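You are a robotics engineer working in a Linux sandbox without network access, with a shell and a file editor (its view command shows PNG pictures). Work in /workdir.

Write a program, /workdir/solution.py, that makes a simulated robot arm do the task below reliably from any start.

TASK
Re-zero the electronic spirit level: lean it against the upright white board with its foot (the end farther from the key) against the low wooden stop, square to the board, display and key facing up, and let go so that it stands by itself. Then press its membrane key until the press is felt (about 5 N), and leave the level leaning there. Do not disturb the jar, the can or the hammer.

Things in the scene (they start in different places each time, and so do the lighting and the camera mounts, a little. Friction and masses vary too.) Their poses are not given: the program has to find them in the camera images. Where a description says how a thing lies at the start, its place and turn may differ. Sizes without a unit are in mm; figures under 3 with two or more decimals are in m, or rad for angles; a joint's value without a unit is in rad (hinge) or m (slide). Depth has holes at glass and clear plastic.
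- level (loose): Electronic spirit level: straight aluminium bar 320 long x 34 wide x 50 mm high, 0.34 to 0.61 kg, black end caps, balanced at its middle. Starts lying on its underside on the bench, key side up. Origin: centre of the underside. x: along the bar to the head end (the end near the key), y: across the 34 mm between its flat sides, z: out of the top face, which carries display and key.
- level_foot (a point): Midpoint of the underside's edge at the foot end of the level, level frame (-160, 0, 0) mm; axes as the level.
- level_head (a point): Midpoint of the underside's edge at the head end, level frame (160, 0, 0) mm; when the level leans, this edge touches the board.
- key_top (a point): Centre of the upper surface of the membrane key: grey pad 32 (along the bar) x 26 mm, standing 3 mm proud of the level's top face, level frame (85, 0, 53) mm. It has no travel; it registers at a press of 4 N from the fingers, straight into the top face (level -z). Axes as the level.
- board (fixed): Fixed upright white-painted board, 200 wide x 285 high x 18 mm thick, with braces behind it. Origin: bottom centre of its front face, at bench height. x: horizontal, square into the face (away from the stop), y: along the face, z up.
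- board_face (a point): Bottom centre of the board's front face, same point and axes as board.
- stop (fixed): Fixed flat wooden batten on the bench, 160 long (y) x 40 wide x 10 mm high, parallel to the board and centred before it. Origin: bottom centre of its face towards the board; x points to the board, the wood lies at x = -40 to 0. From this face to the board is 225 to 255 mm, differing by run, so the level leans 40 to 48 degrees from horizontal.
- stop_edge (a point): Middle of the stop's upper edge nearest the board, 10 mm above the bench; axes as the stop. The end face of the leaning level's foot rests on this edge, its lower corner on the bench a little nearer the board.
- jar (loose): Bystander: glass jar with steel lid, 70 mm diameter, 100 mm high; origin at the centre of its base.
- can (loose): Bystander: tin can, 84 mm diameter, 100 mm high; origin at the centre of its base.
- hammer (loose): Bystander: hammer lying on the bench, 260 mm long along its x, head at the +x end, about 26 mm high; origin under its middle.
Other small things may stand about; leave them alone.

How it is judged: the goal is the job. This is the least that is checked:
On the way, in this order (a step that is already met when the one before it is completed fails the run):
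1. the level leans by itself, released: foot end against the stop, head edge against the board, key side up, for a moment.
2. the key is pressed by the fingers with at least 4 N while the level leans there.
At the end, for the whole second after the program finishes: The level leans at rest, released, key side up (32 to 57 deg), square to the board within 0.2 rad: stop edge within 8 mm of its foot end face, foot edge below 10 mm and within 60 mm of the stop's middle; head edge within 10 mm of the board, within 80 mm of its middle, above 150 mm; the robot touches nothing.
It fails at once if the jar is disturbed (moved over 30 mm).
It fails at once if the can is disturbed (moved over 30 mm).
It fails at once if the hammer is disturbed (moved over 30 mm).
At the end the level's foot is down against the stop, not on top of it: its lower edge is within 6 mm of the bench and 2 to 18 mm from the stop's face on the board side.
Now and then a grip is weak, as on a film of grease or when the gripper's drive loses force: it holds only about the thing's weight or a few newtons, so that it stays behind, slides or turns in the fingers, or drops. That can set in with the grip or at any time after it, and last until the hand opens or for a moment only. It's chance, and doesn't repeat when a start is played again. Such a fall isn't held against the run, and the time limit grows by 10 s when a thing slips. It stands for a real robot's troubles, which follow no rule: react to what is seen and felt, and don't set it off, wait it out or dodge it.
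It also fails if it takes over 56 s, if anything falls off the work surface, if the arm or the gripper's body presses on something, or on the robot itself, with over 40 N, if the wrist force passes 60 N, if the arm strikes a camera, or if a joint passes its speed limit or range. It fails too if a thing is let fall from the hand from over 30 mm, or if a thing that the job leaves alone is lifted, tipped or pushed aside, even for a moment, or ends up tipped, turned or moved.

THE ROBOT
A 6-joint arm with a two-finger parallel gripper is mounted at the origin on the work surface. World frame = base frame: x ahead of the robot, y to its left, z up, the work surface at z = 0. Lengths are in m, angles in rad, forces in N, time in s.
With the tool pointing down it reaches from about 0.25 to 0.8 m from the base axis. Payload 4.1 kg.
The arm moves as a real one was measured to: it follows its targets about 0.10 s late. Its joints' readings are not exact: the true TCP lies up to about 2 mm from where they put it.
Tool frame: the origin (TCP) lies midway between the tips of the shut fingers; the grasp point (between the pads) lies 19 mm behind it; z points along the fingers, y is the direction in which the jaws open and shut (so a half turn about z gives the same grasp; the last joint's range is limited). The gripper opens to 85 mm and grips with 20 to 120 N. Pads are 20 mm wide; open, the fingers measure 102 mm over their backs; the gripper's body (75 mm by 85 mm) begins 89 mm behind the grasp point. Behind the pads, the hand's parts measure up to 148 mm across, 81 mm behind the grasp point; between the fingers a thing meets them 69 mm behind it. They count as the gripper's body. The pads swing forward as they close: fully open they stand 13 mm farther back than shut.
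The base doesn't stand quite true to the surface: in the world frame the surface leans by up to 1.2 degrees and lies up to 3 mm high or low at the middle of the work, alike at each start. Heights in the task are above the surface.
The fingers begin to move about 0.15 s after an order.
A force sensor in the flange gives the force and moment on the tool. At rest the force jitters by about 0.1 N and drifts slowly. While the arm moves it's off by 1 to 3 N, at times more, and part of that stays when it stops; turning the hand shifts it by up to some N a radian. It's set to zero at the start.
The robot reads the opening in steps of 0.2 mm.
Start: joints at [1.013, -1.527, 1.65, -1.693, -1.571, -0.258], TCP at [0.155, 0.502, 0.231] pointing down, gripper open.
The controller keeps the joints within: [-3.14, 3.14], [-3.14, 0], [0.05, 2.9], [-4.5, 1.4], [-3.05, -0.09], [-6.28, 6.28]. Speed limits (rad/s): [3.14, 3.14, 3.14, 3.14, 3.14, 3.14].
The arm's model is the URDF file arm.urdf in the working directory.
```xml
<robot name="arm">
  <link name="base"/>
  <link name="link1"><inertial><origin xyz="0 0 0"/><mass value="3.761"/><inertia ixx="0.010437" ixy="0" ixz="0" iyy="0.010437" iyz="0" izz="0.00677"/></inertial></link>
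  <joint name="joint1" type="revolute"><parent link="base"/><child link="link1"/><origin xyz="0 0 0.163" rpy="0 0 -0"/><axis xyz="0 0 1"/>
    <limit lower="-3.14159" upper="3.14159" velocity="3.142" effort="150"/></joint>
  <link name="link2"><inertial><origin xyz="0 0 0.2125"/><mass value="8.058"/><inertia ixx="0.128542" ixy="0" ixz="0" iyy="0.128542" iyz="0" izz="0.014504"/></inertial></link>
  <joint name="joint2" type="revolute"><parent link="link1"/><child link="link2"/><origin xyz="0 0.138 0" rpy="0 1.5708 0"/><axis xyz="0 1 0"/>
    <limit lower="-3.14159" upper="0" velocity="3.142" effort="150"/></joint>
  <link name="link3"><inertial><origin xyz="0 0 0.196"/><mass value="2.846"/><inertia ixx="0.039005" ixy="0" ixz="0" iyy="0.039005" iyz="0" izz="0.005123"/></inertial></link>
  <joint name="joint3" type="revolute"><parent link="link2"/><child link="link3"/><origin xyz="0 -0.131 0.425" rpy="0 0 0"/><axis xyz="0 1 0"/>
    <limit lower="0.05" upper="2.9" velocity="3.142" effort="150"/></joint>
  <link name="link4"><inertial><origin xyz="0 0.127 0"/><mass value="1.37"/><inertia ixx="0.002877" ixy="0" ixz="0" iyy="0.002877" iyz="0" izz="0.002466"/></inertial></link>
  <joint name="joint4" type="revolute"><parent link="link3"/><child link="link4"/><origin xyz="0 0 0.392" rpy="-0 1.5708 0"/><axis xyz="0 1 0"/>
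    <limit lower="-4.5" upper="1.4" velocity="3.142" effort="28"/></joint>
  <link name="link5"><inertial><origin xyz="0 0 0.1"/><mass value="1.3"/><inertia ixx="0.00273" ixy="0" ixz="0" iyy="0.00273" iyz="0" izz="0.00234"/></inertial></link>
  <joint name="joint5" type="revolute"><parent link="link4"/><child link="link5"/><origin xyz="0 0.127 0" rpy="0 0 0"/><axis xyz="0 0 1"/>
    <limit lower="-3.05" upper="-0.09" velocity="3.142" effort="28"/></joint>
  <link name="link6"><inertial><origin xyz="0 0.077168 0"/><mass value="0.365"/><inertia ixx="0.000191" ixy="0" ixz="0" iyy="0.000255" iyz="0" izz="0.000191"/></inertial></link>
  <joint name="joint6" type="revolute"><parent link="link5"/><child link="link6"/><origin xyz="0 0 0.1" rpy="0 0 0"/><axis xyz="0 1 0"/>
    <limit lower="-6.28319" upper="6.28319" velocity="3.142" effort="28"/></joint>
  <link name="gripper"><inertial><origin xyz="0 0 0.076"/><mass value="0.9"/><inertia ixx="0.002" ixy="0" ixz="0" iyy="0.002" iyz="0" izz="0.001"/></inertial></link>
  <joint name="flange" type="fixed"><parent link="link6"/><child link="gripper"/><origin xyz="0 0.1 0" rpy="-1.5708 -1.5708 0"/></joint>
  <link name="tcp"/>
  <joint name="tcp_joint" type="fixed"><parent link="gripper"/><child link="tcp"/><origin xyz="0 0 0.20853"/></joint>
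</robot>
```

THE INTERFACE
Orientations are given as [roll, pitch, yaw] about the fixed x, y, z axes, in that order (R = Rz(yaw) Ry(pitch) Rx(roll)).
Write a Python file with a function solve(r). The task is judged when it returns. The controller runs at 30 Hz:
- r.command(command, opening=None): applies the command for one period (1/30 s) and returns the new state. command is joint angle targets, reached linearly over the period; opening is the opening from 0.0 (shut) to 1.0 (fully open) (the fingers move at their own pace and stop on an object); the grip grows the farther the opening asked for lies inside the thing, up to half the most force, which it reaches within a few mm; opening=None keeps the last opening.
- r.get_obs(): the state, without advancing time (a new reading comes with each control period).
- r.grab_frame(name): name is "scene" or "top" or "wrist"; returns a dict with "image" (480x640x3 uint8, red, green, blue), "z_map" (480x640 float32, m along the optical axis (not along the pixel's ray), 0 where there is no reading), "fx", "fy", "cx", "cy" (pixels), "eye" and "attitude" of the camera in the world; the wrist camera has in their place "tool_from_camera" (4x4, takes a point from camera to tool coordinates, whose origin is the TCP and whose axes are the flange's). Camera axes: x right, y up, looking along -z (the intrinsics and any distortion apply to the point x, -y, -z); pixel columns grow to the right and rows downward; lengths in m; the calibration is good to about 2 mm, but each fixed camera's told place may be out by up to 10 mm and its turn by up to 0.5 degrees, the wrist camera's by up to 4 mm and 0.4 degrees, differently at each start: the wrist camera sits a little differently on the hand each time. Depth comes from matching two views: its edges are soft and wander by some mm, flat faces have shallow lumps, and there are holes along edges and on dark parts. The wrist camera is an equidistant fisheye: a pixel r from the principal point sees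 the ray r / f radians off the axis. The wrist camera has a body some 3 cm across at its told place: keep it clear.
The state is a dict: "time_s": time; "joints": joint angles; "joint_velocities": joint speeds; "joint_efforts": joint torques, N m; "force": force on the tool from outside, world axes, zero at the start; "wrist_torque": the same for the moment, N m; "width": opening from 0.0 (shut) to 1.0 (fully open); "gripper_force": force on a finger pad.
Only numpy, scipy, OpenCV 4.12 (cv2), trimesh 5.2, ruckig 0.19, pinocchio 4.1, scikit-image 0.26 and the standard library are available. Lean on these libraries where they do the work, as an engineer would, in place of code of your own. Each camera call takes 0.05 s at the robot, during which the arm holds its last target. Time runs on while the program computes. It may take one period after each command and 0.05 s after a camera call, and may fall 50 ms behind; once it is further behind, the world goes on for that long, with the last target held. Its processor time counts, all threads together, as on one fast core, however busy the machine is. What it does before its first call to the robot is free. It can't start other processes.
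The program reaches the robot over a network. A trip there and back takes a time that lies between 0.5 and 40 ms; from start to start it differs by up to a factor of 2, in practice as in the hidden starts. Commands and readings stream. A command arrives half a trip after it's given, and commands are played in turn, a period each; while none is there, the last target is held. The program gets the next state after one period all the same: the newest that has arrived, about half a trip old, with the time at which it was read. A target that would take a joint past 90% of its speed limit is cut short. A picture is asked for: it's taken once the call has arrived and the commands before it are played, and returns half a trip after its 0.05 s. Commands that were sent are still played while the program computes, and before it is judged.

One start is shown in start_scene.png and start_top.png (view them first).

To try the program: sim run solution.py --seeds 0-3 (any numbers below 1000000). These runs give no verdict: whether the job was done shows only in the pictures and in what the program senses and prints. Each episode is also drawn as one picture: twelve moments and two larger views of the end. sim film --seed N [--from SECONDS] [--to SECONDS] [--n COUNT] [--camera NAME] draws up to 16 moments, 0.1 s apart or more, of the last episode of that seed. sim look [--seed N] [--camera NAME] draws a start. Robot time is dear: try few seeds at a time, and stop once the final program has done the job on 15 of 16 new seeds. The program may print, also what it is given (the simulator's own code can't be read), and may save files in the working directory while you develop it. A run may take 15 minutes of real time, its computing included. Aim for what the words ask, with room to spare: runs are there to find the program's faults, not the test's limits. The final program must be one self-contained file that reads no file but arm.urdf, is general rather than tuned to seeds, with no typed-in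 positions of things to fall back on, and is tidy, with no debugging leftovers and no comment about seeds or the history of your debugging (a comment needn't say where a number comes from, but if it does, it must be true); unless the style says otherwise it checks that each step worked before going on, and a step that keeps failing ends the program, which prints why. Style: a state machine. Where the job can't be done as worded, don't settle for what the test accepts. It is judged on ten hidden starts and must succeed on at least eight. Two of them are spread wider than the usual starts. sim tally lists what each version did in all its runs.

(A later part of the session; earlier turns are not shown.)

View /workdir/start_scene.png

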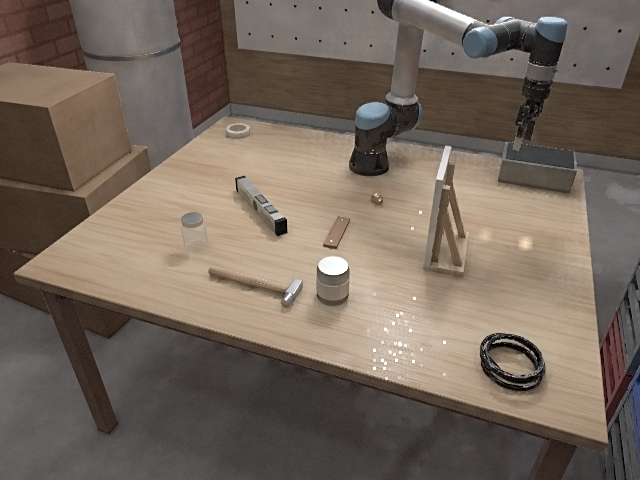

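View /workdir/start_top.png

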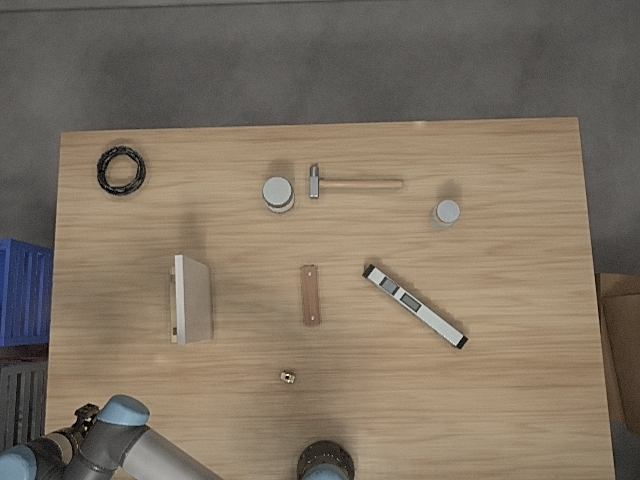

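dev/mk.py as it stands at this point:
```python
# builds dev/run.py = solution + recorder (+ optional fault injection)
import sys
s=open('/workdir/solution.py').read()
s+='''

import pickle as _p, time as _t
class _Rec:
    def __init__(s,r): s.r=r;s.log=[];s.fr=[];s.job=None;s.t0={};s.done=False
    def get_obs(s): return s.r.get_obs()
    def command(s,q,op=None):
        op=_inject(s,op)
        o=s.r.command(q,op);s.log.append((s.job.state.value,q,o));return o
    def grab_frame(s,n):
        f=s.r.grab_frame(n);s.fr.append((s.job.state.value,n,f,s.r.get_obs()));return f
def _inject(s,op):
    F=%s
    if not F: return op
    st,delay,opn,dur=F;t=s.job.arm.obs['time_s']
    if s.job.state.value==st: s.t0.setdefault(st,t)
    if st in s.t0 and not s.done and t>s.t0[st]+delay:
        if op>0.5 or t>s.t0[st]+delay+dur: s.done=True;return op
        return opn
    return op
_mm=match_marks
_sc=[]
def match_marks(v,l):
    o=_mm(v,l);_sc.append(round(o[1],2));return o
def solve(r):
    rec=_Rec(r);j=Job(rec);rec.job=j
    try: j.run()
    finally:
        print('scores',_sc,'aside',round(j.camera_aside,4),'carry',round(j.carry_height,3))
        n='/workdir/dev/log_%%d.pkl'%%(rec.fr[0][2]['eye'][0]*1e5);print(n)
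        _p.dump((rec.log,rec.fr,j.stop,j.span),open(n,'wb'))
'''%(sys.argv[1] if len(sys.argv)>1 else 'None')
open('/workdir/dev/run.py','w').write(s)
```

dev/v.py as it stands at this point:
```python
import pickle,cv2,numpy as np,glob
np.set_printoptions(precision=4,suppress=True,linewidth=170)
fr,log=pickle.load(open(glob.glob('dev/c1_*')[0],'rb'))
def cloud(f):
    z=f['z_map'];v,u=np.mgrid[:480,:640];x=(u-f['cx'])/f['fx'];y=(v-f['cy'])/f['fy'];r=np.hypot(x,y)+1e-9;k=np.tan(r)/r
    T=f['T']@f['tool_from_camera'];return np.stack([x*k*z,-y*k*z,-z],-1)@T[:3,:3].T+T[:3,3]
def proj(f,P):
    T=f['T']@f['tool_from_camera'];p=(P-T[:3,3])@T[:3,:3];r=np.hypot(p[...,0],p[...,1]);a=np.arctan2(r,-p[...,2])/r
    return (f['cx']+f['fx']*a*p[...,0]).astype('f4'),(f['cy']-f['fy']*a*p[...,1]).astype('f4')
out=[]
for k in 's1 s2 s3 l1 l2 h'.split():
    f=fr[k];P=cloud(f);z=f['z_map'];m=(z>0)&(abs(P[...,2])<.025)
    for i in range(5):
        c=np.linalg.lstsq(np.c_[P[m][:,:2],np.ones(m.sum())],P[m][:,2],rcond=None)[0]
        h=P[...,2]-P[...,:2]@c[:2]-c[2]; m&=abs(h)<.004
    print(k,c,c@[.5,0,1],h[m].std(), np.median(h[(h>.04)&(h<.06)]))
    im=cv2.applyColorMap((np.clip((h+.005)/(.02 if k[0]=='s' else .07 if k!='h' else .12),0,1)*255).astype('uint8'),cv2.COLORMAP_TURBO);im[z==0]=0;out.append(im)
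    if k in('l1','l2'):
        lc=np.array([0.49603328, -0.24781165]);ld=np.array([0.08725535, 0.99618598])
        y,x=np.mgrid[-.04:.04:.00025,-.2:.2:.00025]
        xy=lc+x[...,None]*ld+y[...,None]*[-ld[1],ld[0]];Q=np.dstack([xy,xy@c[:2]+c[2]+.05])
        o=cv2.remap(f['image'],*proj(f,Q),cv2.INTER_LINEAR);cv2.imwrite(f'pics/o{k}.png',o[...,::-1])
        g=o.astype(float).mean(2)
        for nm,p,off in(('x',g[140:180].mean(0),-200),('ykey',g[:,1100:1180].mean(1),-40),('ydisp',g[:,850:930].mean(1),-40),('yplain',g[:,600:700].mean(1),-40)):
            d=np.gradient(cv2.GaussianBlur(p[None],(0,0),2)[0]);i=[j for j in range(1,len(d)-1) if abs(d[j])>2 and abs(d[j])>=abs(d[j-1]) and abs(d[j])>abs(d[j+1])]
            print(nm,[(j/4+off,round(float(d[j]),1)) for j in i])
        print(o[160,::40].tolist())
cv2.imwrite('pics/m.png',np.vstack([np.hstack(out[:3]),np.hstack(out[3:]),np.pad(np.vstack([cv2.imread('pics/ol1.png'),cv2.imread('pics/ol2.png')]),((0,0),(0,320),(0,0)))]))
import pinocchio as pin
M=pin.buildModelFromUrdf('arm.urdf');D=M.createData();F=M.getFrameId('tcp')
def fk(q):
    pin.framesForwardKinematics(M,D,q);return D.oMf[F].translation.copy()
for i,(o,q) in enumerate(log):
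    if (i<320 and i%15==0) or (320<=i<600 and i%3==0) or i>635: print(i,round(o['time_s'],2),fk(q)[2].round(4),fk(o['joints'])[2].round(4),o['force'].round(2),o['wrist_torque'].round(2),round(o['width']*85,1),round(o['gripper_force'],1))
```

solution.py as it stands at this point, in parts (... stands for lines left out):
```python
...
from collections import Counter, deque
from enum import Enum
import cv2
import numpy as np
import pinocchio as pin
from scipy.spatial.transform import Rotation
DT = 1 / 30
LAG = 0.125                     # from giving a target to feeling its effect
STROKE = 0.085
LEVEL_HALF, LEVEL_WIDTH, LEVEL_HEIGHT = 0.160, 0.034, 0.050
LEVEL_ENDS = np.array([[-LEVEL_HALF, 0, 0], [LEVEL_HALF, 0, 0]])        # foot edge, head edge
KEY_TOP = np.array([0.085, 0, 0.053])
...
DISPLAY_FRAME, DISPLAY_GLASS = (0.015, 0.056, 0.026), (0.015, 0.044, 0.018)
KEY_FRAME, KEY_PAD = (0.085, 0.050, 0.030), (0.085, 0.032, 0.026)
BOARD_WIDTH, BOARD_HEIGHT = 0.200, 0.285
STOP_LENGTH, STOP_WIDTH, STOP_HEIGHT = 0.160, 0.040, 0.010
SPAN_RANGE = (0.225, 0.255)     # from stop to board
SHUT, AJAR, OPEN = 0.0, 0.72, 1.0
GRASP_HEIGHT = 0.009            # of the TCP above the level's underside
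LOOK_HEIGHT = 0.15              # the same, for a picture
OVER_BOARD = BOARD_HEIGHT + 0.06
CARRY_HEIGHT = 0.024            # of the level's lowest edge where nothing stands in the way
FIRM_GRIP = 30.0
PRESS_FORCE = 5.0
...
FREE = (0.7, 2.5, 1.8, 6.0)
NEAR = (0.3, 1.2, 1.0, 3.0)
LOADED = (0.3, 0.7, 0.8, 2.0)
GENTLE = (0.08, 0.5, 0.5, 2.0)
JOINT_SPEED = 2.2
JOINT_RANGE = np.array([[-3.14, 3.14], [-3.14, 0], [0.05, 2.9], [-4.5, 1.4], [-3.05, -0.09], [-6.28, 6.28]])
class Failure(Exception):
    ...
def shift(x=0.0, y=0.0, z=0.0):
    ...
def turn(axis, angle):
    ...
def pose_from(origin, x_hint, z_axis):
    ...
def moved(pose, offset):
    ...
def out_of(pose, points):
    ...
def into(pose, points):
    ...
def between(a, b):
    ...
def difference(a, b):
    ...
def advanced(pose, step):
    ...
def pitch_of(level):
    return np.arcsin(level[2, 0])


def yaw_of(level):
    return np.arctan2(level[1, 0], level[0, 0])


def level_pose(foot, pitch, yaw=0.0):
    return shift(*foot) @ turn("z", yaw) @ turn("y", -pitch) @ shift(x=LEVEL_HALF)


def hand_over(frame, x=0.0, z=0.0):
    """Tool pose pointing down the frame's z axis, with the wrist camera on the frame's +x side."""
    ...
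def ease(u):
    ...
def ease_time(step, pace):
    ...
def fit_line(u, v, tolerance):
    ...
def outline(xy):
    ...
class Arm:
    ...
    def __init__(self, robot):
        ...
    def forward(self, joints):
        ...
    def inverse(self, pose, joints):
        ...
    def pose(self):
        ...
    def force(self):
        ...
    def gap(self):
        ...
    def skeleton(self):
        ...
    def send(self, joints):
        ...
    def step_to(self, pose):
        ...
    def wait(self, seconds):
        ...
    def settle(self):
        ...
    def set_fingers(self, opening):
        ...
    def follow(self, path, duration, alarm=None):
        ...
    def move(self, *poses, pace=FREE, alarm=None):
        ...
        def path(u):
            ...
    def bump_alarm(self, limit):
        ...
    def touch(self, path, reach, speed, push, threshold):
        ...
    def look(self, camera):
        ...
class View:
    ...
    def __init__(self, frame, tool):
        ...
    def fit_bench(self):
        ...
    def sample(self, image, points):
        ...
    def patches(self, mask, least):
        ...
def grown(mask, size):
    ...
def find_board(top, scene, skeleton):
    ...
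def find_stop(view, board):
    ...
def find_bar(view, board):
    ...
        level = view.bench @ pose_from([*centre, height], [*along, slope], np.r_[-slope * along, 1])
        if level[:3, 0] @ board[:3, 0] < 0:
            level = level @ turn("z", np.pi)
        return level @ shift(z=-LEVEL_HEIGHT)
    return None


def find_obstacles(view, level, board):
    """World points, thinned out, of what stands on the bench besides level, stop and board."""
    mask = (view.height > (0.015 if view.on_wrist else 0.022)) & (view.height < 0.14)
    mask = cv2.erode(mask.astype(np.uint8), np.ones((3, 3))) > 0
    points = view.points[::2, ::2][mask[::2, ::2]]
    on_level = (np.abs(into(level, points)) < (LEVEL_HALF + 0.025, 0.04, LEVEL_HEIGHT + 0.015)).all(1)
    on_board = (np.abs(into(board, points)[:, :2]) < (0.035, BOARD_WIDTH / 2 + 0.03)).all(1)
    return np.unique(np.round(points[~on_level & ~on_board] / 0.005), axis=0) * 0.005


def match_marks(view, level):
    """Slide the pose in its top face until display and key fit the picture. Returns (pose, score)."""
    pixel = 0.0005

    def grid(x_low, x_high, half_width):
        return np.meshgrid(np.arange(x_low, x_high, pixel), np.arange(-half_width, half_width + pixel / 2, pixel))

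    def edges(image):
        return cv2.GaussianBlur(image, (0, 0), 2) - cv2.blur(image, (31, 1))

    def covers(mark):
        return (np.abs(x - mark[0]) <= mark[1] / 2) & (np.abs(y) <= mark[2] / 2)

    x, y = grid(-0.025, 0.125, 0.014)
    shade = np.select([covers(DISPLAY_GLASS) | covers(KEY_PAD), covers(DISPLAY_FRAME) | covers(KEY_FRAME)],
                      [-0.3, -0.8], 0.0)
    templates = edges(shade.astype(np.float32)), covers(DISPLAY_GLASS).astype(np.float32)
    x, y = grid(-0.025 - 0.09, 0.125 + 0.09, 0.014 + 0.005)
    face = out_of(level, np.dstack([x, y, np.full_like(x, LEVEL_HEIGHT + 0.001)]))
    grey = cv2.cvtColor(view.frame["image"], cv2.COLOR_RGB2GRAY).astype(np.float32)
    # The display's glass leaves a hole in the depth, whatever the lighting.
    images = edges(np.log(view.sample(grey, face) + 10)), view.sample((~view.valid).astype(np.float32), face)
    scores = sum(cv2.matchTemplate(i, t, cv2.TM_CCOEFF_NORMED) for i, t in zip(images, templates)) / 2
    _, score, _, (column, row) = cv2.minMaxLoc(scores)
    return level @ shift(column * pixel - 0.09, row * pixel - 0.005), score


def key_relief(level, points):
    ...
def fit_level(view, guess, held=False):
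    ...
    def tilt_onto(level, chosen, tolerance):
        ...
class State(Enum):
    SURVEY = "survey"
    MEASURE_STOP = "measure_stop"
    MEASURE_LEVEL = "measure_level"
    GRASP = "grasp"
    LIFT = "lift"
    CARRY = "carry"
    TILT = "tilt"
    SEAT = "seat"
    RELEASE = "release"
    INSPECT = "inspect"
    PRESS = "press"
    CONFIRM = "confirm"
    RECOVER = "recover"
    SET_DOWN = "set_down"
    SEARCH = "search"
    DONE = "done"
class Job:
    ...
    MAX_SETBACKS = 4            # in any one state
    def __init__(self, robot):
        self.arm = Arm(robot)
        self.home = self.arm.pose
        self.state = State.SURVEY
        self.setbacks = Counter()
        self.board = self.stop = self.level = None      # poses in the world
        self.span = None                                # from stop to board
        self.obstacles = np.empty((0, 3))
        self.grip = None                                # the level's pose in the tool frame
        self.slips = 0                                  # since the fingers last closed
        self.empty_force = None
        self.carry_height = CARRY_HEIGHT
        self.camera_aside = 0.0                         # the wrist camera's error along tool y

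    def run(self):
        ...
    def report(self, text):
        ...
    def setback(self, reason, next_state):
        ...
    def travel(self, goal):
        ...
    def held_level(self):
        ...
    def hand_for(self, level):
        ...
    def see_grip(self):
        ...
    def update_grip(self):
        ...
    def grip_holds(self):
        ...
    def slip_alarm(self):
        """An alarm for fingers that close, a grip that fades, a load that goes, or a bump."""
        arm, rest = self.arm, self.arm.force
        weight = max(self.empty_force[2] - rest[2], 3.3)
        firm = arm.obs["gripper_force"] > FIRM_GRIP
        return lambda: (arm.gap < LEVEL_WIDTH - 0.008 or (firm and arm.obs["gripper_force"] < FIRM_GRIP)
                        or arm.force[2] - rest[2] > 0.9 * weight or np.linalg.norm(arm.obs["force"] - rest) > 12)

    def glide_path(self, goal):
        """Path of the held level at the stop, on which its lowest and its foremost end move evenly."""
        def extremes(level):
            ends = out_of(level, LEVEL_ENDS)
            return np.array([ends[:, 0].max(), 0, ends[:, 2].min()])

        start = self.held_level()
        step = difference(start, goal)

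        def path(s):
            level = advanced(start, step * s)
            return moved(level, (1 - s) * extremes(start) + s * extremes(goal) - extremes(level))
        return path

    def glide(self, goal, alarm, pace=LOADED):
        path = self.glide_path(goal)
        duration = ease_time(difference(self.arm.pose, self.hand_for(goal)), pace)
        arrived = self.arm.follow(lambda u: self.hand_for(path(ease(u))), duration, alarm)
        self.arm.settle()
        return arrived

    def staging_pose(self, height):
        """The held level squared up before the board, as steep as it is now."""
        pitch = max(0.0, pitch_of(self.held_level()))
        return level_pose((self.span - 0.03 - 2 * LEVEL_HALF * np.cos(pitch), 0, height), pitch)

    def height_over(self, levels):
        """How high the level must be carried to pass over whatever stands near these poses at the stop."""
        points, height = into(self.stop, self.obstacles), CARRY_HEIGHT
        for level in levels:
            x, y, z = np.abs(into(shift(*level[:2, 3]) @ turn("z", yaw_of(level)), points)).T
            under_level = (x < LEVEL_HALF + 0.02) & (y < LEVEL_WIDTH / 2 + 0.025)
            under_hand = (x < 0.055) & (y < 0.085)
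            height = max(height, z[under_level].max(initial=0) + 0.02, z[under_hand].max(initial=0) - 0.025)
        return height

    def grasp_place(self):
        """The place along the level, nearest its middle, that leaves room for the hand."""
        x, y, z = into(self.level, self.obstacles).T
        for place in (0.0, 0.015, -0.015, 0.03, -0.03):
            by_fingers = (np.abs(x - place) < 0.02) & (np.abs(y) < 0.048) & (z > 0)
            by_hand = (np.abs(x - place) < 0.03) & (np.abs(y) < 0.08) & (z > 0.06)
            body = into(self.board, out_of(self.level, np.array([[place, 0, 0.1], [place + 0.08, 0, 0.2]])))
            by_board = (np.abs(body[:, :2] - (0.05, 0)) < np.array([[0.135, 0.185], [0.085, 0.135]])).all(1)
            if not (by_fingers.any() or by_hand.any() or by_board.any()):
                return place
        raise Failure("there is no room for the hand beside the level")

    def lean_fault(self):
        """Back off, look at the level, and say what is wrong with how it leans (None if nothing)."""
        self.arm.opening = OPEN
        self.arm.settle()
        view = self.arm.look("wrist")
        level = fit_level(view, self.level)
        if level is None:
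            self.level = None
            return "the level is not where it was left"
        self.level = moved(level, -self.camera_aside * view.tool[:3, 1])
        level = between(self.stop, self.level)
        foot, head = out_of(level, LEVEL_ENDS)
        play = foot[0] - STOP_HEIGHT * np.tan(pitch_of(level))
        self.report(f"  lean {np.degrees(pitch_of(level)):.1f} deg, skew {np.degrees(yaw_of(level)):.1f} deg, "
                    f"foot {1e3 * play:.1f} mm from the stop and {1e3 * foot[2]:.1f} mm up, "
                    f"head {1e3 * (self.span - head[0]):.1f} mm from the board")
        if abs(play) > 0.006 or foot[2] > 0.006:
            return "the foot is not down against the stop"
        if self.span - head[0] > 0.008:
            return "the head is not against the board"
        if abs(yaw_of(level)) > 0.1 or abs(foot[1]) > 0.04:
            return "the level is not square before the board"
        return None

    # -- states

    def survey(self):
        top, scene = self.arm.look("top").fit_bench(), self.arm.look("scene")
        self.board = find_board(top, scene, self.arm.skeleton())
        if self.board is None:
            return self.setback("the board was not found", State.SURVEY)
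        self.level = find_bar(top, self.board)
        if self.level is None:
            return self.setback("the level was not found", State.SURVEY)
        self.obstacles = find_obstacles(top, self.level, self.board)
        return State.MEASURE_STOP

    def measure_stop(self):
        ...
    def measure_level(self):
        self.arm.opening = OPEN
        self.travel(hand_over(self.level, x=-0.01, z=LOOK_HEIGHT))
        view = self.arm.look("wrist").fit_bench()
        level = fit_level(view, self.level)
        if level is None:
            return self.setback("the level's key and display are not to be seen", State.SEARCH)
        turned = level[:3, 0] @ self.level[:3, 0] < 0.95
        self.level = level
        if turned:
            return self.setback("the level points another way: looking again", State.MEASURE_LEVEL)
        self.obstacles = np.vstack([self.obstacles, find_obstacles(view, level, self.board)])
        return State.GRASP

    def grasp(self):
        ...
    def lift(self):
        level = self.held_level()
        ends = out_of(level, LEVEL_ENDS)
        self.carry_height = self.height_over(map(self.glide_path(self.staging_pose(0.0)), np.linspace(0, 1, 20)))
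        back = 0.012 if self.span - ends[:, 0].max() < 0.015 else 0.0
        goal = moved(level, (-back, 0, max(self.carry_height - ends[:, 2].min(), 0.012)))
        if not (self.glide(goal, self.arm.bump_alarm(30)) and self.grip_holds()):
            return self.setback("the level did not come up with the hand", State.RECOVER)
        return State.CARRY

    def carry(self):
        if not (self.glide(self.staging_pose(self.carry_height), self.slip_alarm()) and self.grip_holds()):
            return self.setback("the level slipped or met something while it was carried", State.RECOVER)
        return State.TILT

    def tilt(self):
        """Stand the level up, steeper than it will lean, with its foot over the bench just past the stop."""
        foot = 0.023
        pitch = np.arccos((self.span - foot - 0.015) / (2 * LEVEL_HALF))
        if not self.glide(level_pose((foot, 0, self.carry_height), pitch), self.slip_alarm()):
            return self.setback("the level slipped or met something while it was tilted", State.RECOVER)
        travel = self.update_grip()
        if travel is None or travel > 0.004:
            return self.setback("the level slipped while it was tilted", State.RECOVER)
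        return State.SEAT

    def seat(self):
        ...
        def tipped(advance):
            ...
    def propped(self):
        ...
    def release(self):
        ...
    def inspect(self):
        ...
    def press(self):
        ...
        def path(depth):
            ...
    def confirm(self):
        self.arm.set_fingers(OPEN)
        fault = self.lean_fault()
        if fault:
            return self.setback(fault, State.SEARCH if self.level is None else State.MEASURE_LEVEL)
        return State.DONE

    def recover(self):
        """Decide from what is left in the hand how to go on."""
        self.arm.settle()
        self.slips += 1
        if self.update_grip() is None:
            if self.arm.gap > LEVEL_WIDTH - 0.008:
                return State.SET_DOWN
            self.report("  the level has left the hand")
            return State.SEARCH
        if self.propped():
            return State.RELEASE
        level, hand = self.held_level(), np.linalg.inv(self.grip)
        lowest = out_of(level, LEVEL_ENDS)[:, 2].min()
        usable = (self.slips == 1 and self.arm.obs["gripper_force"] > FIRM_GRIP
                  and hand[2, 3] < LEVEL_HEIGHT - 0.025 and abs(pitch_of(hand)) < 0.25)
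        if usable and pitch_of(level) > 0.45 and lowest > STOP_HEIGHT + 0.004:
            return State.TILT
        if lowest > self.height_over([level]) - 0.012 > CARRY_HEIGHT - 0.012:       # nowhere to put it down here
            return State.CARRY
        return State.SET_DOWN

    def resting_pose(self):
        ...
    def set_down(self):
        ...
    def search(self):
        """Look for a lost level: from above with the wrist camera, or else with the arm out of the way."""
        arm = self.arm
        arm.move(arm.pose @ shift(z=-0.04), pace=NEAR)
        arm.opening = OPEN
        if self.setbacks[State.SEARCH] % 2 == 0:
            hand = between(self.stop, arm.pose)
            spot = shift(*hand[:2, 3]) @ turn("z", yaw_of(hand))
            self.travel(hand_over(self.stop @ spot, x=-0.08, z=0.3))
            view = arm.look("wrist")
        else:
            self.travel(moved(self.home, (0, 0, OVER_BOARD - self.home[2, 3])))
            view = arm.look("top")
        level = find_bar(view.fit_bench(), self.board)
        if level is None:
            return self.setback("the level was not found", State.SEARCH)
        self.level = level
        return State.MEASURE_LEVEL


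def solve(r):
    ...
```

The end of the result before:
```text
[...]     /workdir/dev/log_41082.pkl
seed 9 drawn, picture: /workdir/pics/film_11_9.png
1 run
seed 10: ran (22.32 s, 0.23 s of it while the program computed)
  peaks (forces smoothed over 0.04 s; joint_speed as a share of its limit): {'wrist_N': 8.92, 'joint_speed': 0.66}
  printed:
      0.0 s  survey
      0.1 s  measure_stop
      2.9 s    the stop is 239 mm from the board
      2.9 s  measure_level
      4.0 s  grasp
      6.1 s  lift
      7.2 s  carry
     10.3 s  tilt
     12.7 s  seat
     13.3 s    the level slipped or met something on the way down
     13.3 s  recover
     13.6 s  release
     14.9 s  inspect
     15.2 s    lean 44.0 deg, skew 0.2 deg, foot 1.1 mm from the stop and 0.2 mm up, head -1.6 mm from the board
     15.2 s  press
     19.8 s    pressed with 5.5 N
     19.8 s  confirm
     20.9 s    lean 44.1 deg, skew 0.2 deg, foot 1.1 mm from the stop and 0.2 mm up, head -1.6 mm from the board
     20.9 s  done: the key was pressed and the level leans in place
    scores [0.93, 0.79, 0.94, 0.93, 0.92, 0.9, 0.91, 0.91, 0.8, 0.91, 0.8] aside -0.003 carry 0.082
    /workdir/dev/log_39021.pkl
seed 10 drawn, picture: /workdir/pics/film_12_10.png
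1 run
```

```bash
cd /workdir && sim film --seed 8 --from 11 --to 16 --n 12; sim film --seed 10 --from 6.5 --to 20 --n 16;  sim film --seed 7 --from 9.6 --to 11.2 --n 8
```

```text
picture: /workdir/pics/part_0_8.png
picture: /workdir/pics/part_1_10.png
picture: /workdir/pics/part_2_7.png
```

View /workdir/pics/part_0_8.png

View /workdir/pics/part_1_10.png

View /workdir/pics/part_2_7.png

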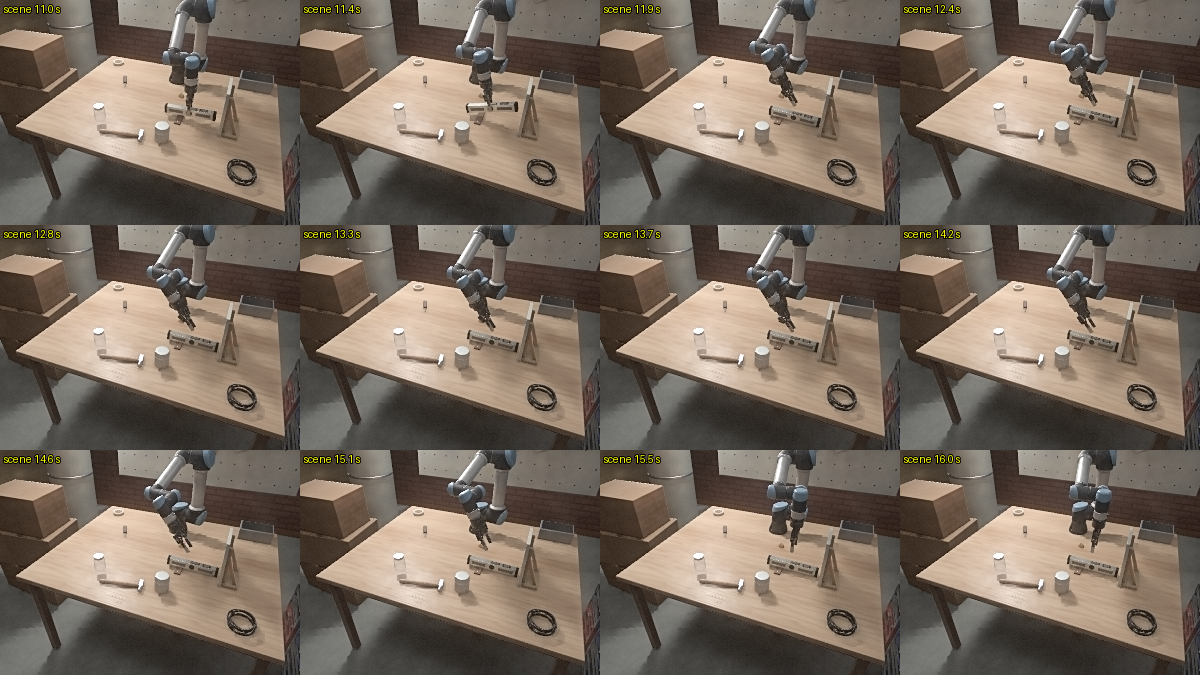

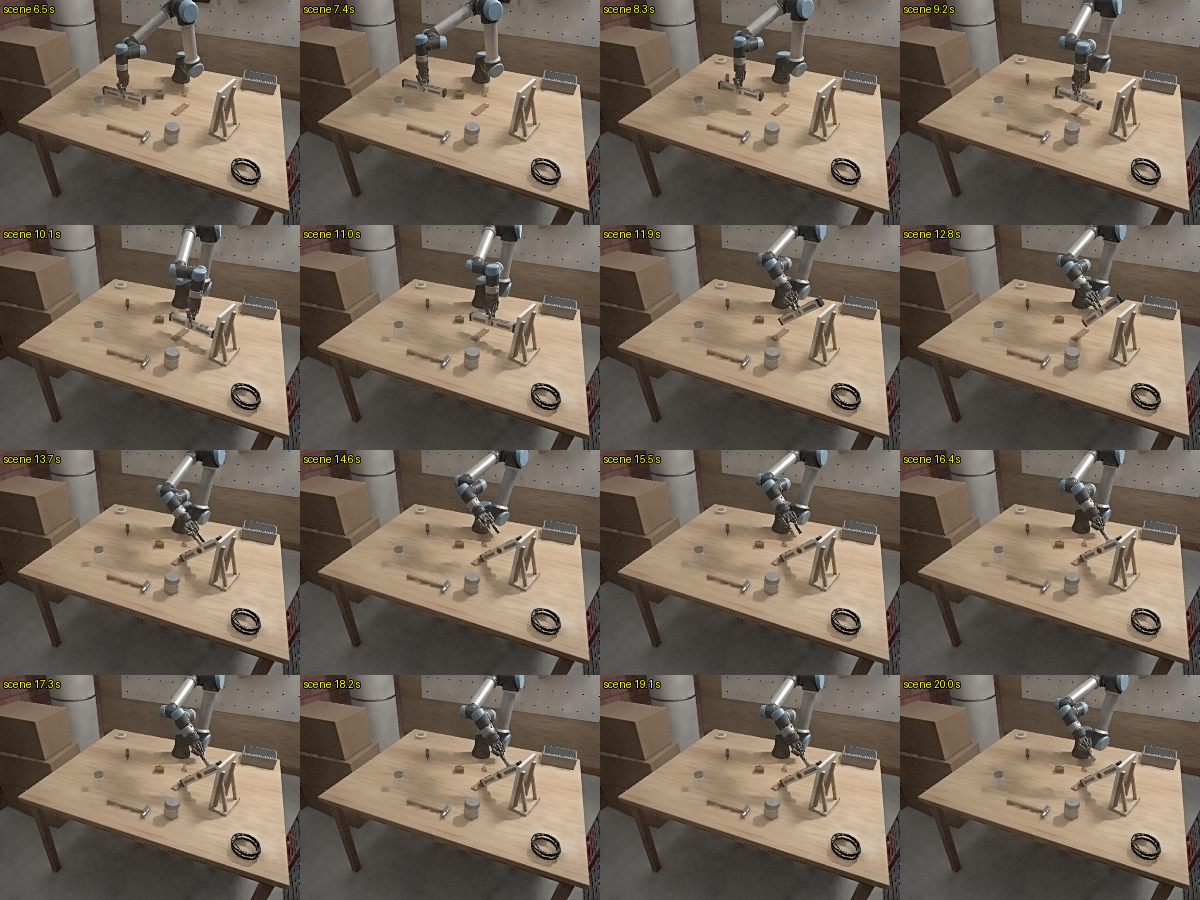

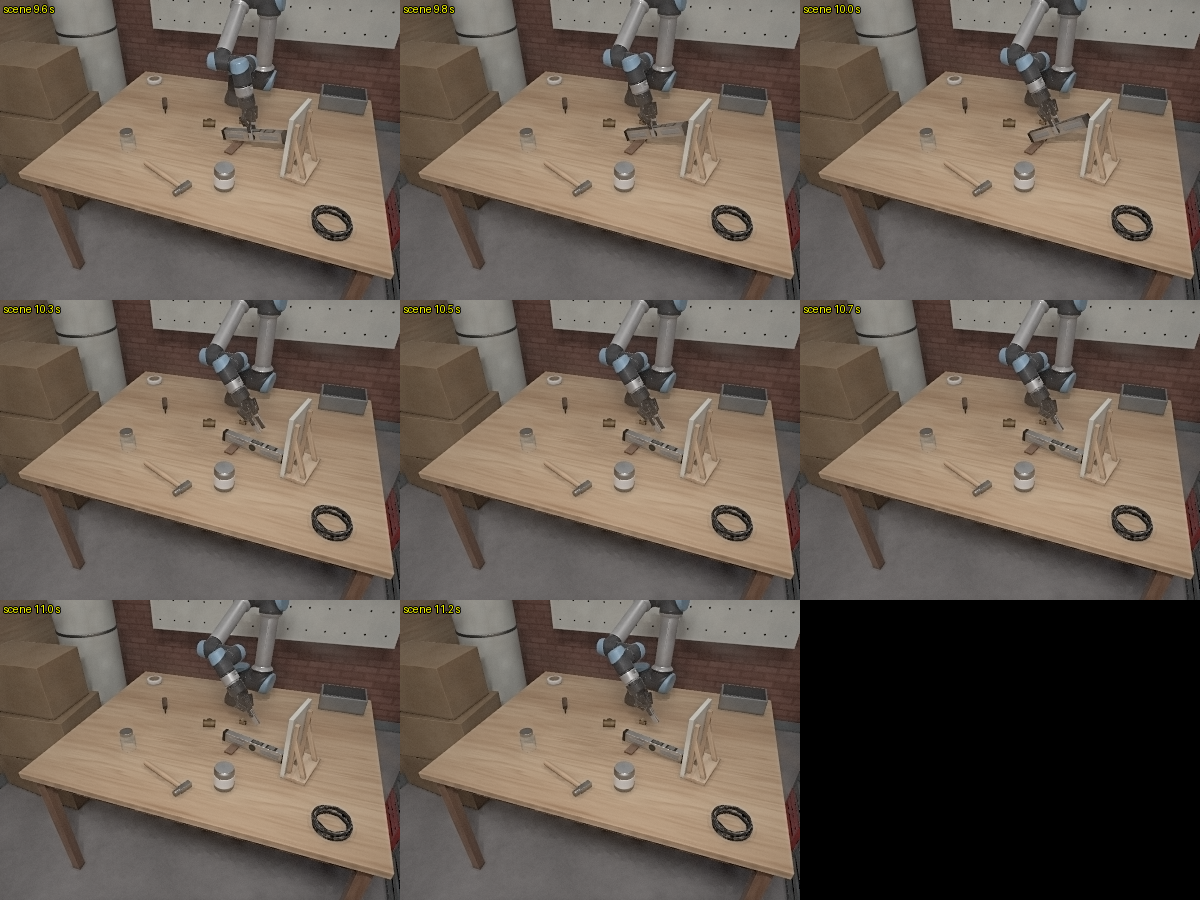

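```bash
cd /workdir && python - <<'E'
s=open('solution.py').read()
def rep(a,b):
    global s
    assert s.count(a)==1,a
    s=s.replace(a,b)
rep('''    def glide_path(self, goal):
        """Path of the held level at the stop, on which its lowest and its foremost end move evenly."""''','''    def glide_path(self, goal, detour=0.0):
        """Path of the held level at the stop, on which its lowest and its foremost end move evenly.

        The path bows out sideways by `detour`.
        """''')
rep('''            level = advanced(start, step * s)
''','''            level = moved(advanced(start, step * s), (0, detour * np.sin(np.pi * s), 0))
''')
rep('''    def glide(self, goal, alarm, pace=LOADED):
        path = self.glide_path(goal)
        duration = ease_time(difference(self.arm.pose, self.hand_for(goal)), pace)
''','''    def glide(self, goal, alarm, pace=LOADED, detour=0.0):
        path = self.glide_path(goal, detour)
        duration = ease_time(difference(self.arm.pose, self.hand_for(goal)), pace) + 8 * abs(detour)
''')
rep('''        self.carry_height = self.height_over(map(self.glide_path(self.staging_pose(0.0)), np.linspace(0, 1, 20)))
''','''        self.plan_carry()
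''')
rep('''    def grasp_place(self):''','''    def plan_carry(self):
        """Choose the way to the board that needs the least height, and of those the straightest."""
        goal, plans = self.staging_pose(0.0), []
        for detour in (0.0, 0.03, -0.03, 0.06, -0.06):
            plans.append((self.height_over(map(self.glide_path(goal, detour), np.linspace(0, 1, 25))), detour))
            if plans[-1][0] == CARRY_HEIGHT:
                break
        self.carry_height, self.detour = min(plans, key=lambda plan: plan[0] + 0.1 * abs(plan[1]))

    def grasp_place(self):''')
rep('''        self.carry_height = CARRY_HEIGHT
''','''        self.carry_height, self.detour = CARRY_HEIGHT, 0.0
''')
rep('''        if not (self.glide(self.staging_pose(self.carry_height), self.slip_alarm()) and self.grip_holds()):
''','''        arrived = self.glide(self.staging_pose(self.carry_height), self.slip_alarm(), detour=self.detour)
        if not (arrived and self.grip_holds()):
''')
rep('''        if not self.glide(level_pose((foot, 0, self.carry_height), pitch), self.slip_alarm()):
''','''        height = self.height_over([self.held_level()])
        if not self.glide(level_pose((foot, 0, height), pitch), self.slip_alarm()):
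''')
rep('''        if lowest > self.height_over([level]) - 0.012 > CARRY_HEIGHT - 0.012:       # nowhere to put it down here
            return State.CARRY
''','''        needed = self.height_over([level])
        if needed > CARRY_HEIGHT and lowest > needed - 0.012:       # something is in the way of putting it down
            self.plan_carry()
            return State.CARRY
''')
rep('''        usable = (self.slips''','''        if hand[2, 3] > LEVEL_HEIGHT:
            self.report("  the level has slid out of the fingers")
            return State.SEARCH
        usable = (self.slips''')
rep('''    def survey(self):
''','''    def survey(self):
        if self.setbacks[State.SURVEY]:         # the arm may be hiding something
            raised = moved(self.arm.pose, (0, 0, OVER_BOARD - self.arm.pose[2, 3]))
            self.arm.move(raised, turn("z", 0.2) @ raised)
            self.arm.settle()
''')
rep('''"""Back off, look at the level, and say what is wrong with how it leans (None if nothing)."""
        self.arm.opening = OPEN
''','''"""Look at the released level and say what is wrong with how it leans (None if nothing)."""
''')
rep("self.arm.set_fingers(OPEN)","self.arm.set_fingers(AJAR)")
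open('solution.py','w').write(s)
E
cat > dev/cap2.py <<'E'
import pickle
def solve(r):
    d={n:r.grab_frame(n) for n in ("scene","top")};d['obs']=r.get_obs()
    pickle.dump(d,open('/workdir/dev/sv_%d.pkl'%(d['top']['eye'][0]*1e6),'wb'))
E
sim run dev/cap2.py --seeds 100-123 | tail -1
cat > dev/off2.py <<'E'
import sys,pickle,glob,numpy as np,cv2
sys.path.insert(0,'/workdir');import solution as S
ims=[]
for p in sorted(glob.glob('dev/sv_*'))+sorted(glob.glob('dev/log_*')):
    d=pickle.load(open(p,'rb'))
    if 'log_' in p: d={'top':d[1][0][2],'scene':d[1][1][2],'obs':d[1][0][3]}
    class R:
        def get_obs(s):return d['obs']
    arm=S.Arm(R());top=S.View(d['top'],None).fit_bench();sc=S.View(d['scene'],None)
    b=S.find_board(top,sc,arm.skeleton());l=S.find_bar(top,b) if b is not None else None
    if l is None: print(p,'FAIL',b);ims.append(d['top']['image']);continue
    x,y,z=S.into(b@S.shift(x=.009),np.vstack([v.points[v.valid] for v in(top,sc)])).T
    m=(abs(x)>.035)&(abs(x)<.11)&(abs(y)<.08)&(z>.03)&(z<.18)
    ob=S.find_obstacles(top,l,b);o=S.into(l,ob);dist=np.hypot(np.maximum(abs(o[:,0])-.16,0),o[:,1]).min()
    print(p[4:],b[:2,3].round(2),round(np.degrees(S.yaw_of(b))),(x[m]>0).sum(),(x[m]<0).sum(),'|',l[:3,3].round(3),round(np.degrees(S.yaw_of(l))),round(np.degrees(S.pitch_of(l)),1),round(dist,3))
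if ims:cv2.imwrite('pics/m.png',np.hstack(ims)[...,::-1])
E
python dev/off2.py
```

```text
24 run
sv_386369.pkl [0.58 0.32] 71 572 12 | [ 0.513 -0.15   0.004] 52 0.6 0.152
sv_392288.pkl [0.58 0.34] 75 531 30 | [ 0.483 -0.276 -0.012] 50 -1.1 0.153
sv_393458.pkl [0.47 0.25] 89 760 1 | [ 0.52  -0.164 -0.006] 48 1.0 0.128
sv_395951.pkl [0.61 0.29] 93 514 7 | [ 0.371 -0.211  0.001] 54 0.7 0.266
sv_396512.pkl [0.58 0.27] 73 520 23 | [ 0.591 -0.157  0.008] 73 0.1 0.123
sv_397825.pkl [0.45 0.24] 84 425 12 | [ 0.53  -0.223 -0.004] 73 0.7 0.121
sv_399585.pkl [0.52 0.45] 99 242 0 | [ 0.489 -0.252 -0.013] 62 0.8 0.152
sv_400373.pkl [0.43 0.33] 93 202 5 | [ 0.438 -0.288 -0.009] 71 0.7 0.157
sv_401210.pkl [0.46 0.33] 86 740 0 | [ 0.519 -0.2    0.001] 85 0.5 0.146
sv_401287.pkl [0.57 0.28] 88 1441 0 | [ 0.494 -0.318 -0.004] 55 -0.1 0.155
sv_401364.pkl [0.56 0.36] 84 286 46 | [ 0.567 -0.219 -0.002] 74 1.1 0.118
sv_402678.pkl [0.46 0.46] 79 1170 0 | [ 0.447 -0.128  0.003] 97 0.2 0.099
sv_403154.pkl [0.43 0.23] 89 698 2 | [ 0.555 -0.337 -0.009] 57 -0.0 0.075
sv_406598.pkl [0.53 0.25] 86 670 7 | [ 0.517 -0.234 -0.015] 72 1.4 0.191
sv_407764.pkl [0.59 0.23] 74 673 9 | [ 0.534 -0.245 -0.004] 47 -0.6 0.124
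sv_408118.pkl [0.48 0.39] 80 574 25 | [ 0.554 -0.242 -0.006] 90 0.8 0.125
sv_408302.pkl [0.44 0.2 ] 86 608 3 | [ 0.477 -0.331 -0.005] 63 -0.1 0.005
sv_409248.pkl [0.64 0.25] 83 803 5 | [ 0.523 -0.246 -0.001] 79 0.3 0.131
sv_409645.pkl [0.55 0.24] 71 1868 33 | [ 0.506 -0.239 -0.006] 97 1.6 0.087
sv_411199.pkl [0.54 0.43] 86 683 0 | [ 0.486 -0.076 -0.004] 88 -0.3 0.141
sv_411803.pkl [0.49 0.36] 69 175 14 | [ 0.479 -0.195  0.013] 48 0.3 0.224
sv_413881.pkl [0.48 0.43] 79 785 1 | [ 0.566 -0.128  0.   ] 73 0.6 0.149
sv_415662.pkl [0.57 0.33] 75 487 6 | [ 0.543 -0.173 -0.003] 50 -0.2 0.113
sv_425279.pkl [0.43 0.43] 78 426 2 | [ 0.517 -0.166 -0.001] 52 1.3 0.165
log_37530.pkl [0.51 0.37] 75 1085 6 | [ 0.519 -0.094 -0.004] 62 0.7 0.129
log_38738.pkl [0.46 0.31] 79 503 0 | [ 0.496 -0.3   -0.001] 49 -0.5 0.129
log_39021.pkl [0.5  0.37] 74 570 5 | [ 0.481 -0.262 -0.007] 88 0.1 0.007
log_39142.pkl [0.53 0.46] 98 175 0 | [ 0.498 -0.246 -0.005] 85 1.6 0.159
log_39276.pkl [0.51 0.4 ] 74 549 0 | [ 0.463 -0.178  0.003] 75 -0.7 0.135
log_39349.pkl [0.48 0.4 ] 92 419 0 | [ 0.463 -0.267  0.   ] 58 0.1 0.188
log_39743.pkl [0.6 0.3] 77 1066 9 | [ 0.462 -0.255 -0.01 ] 79 0.3 0.158
log_40899.pkl [0.54 0.43] 71 1260 34 | [ 0.468 -0.077 -0.013] 92 0.6 0.123
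log_41082.pkl [0.44 0.31] 93 450 0 | [ 0.592 -0.221 -0.004] 70 0.4 0.068
log_42130.pkl [0.51 0.43] 87 562 0 | [ 0.467 -0.141 -0.002] 65 -0.3 0.22
```

```bash
cd /workdir && cat > dev/off3.py <<'E'
import sys,pickle,glob,numpy as np,cv2
sys.path.insert(0,'/workdir');import solution as S
np.set_printoptions(precision=3,suppress=True)
ims=[]
for p in ['dev/sv_408302.pkl','dev/log_39021.pkl']:
    d=pickle.load(open(p,'rb'))
    if 'log_' in p: d={'top':d[1][0][2],'scene':d[1][1][2],'obs':d[1][0][3]}
    class R:
        def get_obs(s):return d['obs']
    arm=S.Arm(R());top=S.View(d['top'],None).fit_bench();sc=S.View(d['scene'],None)
    b=S.find_board(top,sc,arm.skeleton());l=S.find_bar(top,b)
    o=S.into(l,S.find_obstacles(top,l,b));print(o[np.hypot(np.maximum(abs(o[:,0])-.16,0),o[:,1])<.05])
    im=cv2.applyColorMap((np.clip((np.nan_to_num(top.height)+.01)/.07,0,1)*255).astype('uint8'),cv2.COLORMAP_TURBO);im[~top.valid]=0
    ims.append(cv2.resize(np.hstack([im[190:350,330:540],d['top']['image'][190:350,330:540,::-1]]),None,fx=3,fy=3,interpolation=0))
cv2.imwrite('pics/m.png',np.vstack(ims))
E
python dev/off3.py
```

View /workdir/pics/m.png

```text
[[-0.115  0.005  0.065]]
[[-0.133  0.007  0.067]]
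```

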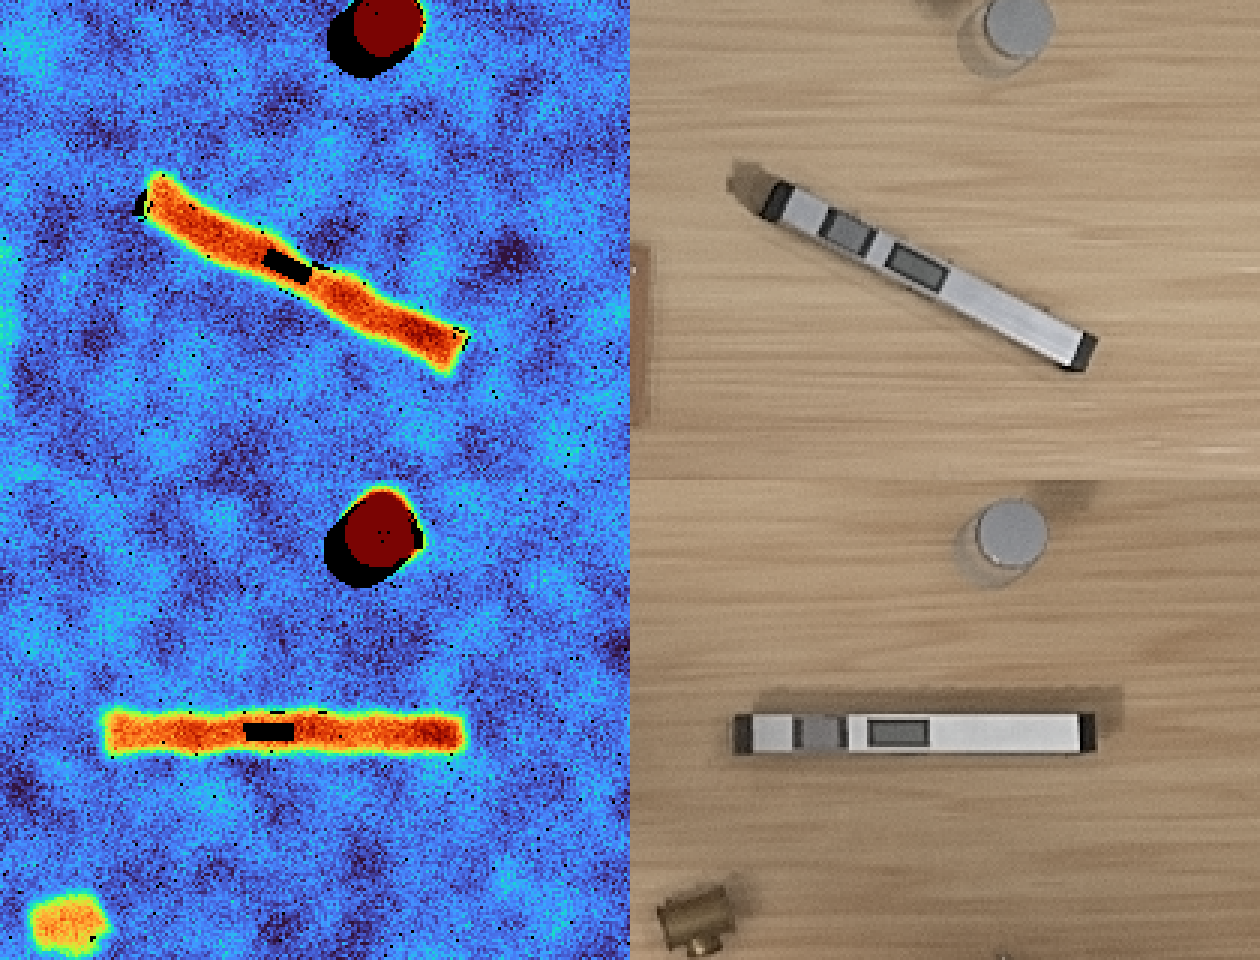

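```bash
cd /workdir && python - <<'E'
s=open('solution.py').read()
def rep(a,b):
    global s
    assert s.count(a)==1,a
    s=s.replace(a,b)
a=s.index('def find_obstacles');b=s.index('def match_marks')
s=s[:a]+'''def find_obstacles(view, level, board):
    """Rows (x, y, height), thinned out, for what stands on the bench besides level and board."""
    mask = (view.height > (0.015 if view.on_wrist else 0.022)) & (view.height < 0.14)
    mask = cv2.erode(mask.astype(np.uint8), np.ones((3, 3))) > 0
    points = np.c_[view.points[mask][:, :2], view.height[mask]][::3]
    on_level = footprint(level, points, LEVEL_HALF + 0.025, 0.04)
    on_board = footprint(board, points, 0.035, BOARD_WIDTH / 2 + 0.03)
    return np.unique(np.round(points[~on_level & ~on_board] / 0.005), axis=0) * 0.005


'''+s[b:]
rep('''def level_pose(foot''','''def footprint(pose, points, half_length, half_width):
    """Which points, seen from above, lie in a rectangle about the pose."""
    flat = into(shift(*pose[:2, 3]) @ turn("z", yaw_of(pose)), points)
    return (np.abs(flat[:, :2]) < (half_length, half_width)).all(1)


def level_pose(foot''')
a=s.index('        points, height = into(self.stop, self.obstacles)');b=s.index('    def plan_carry')
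s=s[:a]+'''        height = CARRY_HEIGHT
        for level in levels:
            under_level = self.tallest(self.stop @ level, LEVEL_HALF + 0.02, LEVEL_WIDTH / 2 + 0.025)
            under_hand = self.tallest(self.stop @ level, 0.055, 0.08)
            height = max(height, under_level + 0.02, under_hand - 0.025)
        return height

'''+s[b:]
rep('''    def height_over(self''','''    def tallest(self, pose, half_length, half_width):
        """Height of the tallest obstacle in a rectangle about a world pose."""
        return self.obstacles[footprint(pose, self.obstacles, half_length, half_width), 2].max(initial=0)

    def add_obstacles(self, points):
        points = np.vstack([self.obstacles, points])
        on_stop = footprint(self.stop @ shift(x=-STOP_WIDTH / 2), points, STOP_WIDTH, STOP_LENGTH / 2 + 0.02)
        self.obstacles = points[~(on_stop & (points[:, 2] < 0.033))]

    def height_over(self''')
a=s.index('        x, y, z = into(self.level, self.obstacles).T');b=s.index('        raise Failure("there is no room')
s=s[:a]+'''        for place in (0.0, 0.015, -0.015, 0.03, -0.03):
            spot = self.level @ shift(x=place)
            height = between(self.stop, spot)[2, 3]
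            body = into(self.board, out_of(spot, np.array([[0, 0, 0.1], [0.08, 0, 0.2]])))     # hand, camera
            by_board = (np.abs(body[:, :2] - (0.05, 0)) < np.array([[0.135, 0.185], [0.085, 0.135]])).all(1)
            if (self.tallest(spot, 0.02, 0.048) < height + 0.012 and self.tallest(spot, 0.03, 0.07) < height + 0.06
                    and not by_board.any()):
                return place
'''+s[b:]
rep('''        self.level = level
        if turned:''','''        self.add_obstacles(self.surveyed + (level[:3, 3] - self.level[:3, 3]) * (1, 1, 0))
        self.level, self.surveyed = level, np.empty((0, 3))
        if turned:''')
rep("        self.obstacles = np.vstack([self.obstacles, find_obstacles(view, level, self.board)])\n","        self.add_obstacles(find_obstacles(view, level, self.board))\n")
rep("        self.obstacles = find_obstacles(top,","        self.surveyed = find_obstacles(top,")
rep('''        self.obstacles = np.empty((0, 3))
''','''        self.surveyed = np.empty((0, 3))                # obstacles, still with the top camera's offset
        self.obstacles = np.empty((0, 3))
''')
open('solution.py','w').write(s)
E
python dev/off2.py | awk '{print $NF}' | sort -n | head -3
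python dev/mk.py "('tilt',1.4,0.45,0.5)"; sim run dev/run.py --seeds 11
python dev/mk.py "('tilt',1.25,0.394,0.12)"; sim run dev/run.py --seeds 12
python dev/mk.py; cat >> dev/run.py <<'E'
_solve=solve
def solve(r):
    j=Job(r)
    while j.state is not State.CARRY: j.state=getattr(j,j.state.value)()
    l=j.held_level();j.glide(moved(l,(0,0,.1)),None)
    j.glide(moved(l,(0,0,.1))@turn('z',2.8),None);j.glide(l@turn('z',2.8),None);j.set_down()
    j.travel(moved(j.home,(0,0,.11)));j.arm.opening=1.;j.arm.move(j.home);j.arm.settle()
    _solve(r)
E
sim run dev/run.py --seeds 13
```

```text
0.07
0.072
0.087
seed 11: ran (20.22 s, 0.13 s of it while the program computed)
  peaks (forces smoothed over 0.04 s; joint_speed as a share of its limit): {'wrist_N': 15.56, 'joint_speed': 0.66}
  printed:
      0.0 s  survey
      0.1 s  measure_stop
      3.7 s    the stop is 252 mm from the board
      3.7 s  measure_level
      4.7 s  grasp
      6.8 s  lift
      7.5 s  carry
      9.8 s  tilt
     11.8 s    the level slipped or met something while it was tilted
     11.8 s  recover
     12.0 s  release
     13.3 s  inspect
     13.6 s    lean 40.9 deg, skew -0.4 deg, foot 1.3 mm from the stop and 1.3 mm up, head 0.1 mm from the board
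     13.6 s  press
     17.9 s    pressed with 5.6 N
     17.9 s  confirm
     18.9 s    lean 40.9 deg, skew -0.4 deg, foot 1.7 mm from the stop and 1.7 mm up, head -0.3 mm from the board
     18.9 s  done: the key was pressed and the level leans in place
    scores [0.93, 0.8, 0.94, 0.94, 0.93, 0.91, 0.93, 0.81, 0.93, 0.8] aside 0.002 carry 0.024
    /workdir/dev/log_40277.pkl
seed 11 drawn, picture: /workdir/pics/film_37_11.png
1 run
seed 12: ran (26.87 s, 0.18 s of it while the program computed)
  peaks (forces smoothed over 0.04 s; joint_speed as a share of its limit): {'wrist_N': 9.79, 'joint_speed': 0.65}
  printed:
      0.0 s  survey
      0.1 s  measure_stop
      2.6 s    the stop is 244 mm from the board
      2.6 s  measure_level
      3.7 s  grasp
      5.8 s  lift
      6.5 s  carry
      8.7 s  tilt
     10.4 s    the level slipped or met something while it was tilted
     10.4 s  recover
     10.7 s  tilt
     11.6 s  seat
     16.8 s  release
     18.2 s  inspect
     18.4 s    lean 42.6 deg, skew -0.0 deg, foot 0.5 mm from the stop and 0.7 mm up, head -0.8 mm from the board
     18.4 s  press
     24.6 s    pressed with 5.6 N
     24.6 s  confirm
     25.5 s    lean 42.6 deg, skew -0.1 deg, foot 0.5 mm from the stop and 0.7 mm up, head -0.8 mm from the board
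     25.5 s  done: the key was pressed and the level leans in place
    scores [0.91, 0.78, 0.93, 0.93, 0.93, 0.92, 0.92, 0.92, 0.9, 0.77, 0.9, 0.77] aside -0.0 carry 0.024
    /workdir/dev/log_39972.pkl
seed 12 drawn, picture: /workdir/pics/film_38_12.png
1 run
seed 13: stopped at 56.00 s: out of time (56.0 s, 0.34 s of it while the program computed)
  peaks (forces smoothed over 0.04 s; joint_speed as a share of its limit): {'wrist_N': 13.25, 'joint_speed': 0.66}
  printed:
      2.4 s    the stop is 252 mm from the board
     23.6 s  survey
     23.7 s  measure_stop
     25.9 s    the stop is 252 mm from the board
     25.9 s  measure_level
     27.1 s    the level points another way: looking again
     27.1 s  measure_level
     30.7 s  grasp
     32.8 s  lift
     33.9 s  carry
     40.6 s  tilt
     42.9 s  seat
     48.4 s  release
     49.7 s  inspect
     50.0 s    lean 40.2 deg, skew -0.1 deg, foot -0.5 mm from the stop and -1.0 mm up, head -0.7 mm from the board
     50.0 s  press
    scores [0.91, 0.78, 0.92, 0.92, 0.93, 0.77, 0.9, 0.92, 0.79, 0.92, 0.92, 0.92, 0.92, 0.92, 0.93, 0.81] aside 0.0025 carry 0.065
    /workdir/dev/log_41761.pkl
seed 13 drawn, picture: /workdir/pics/film_39_13.png
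1 run
```

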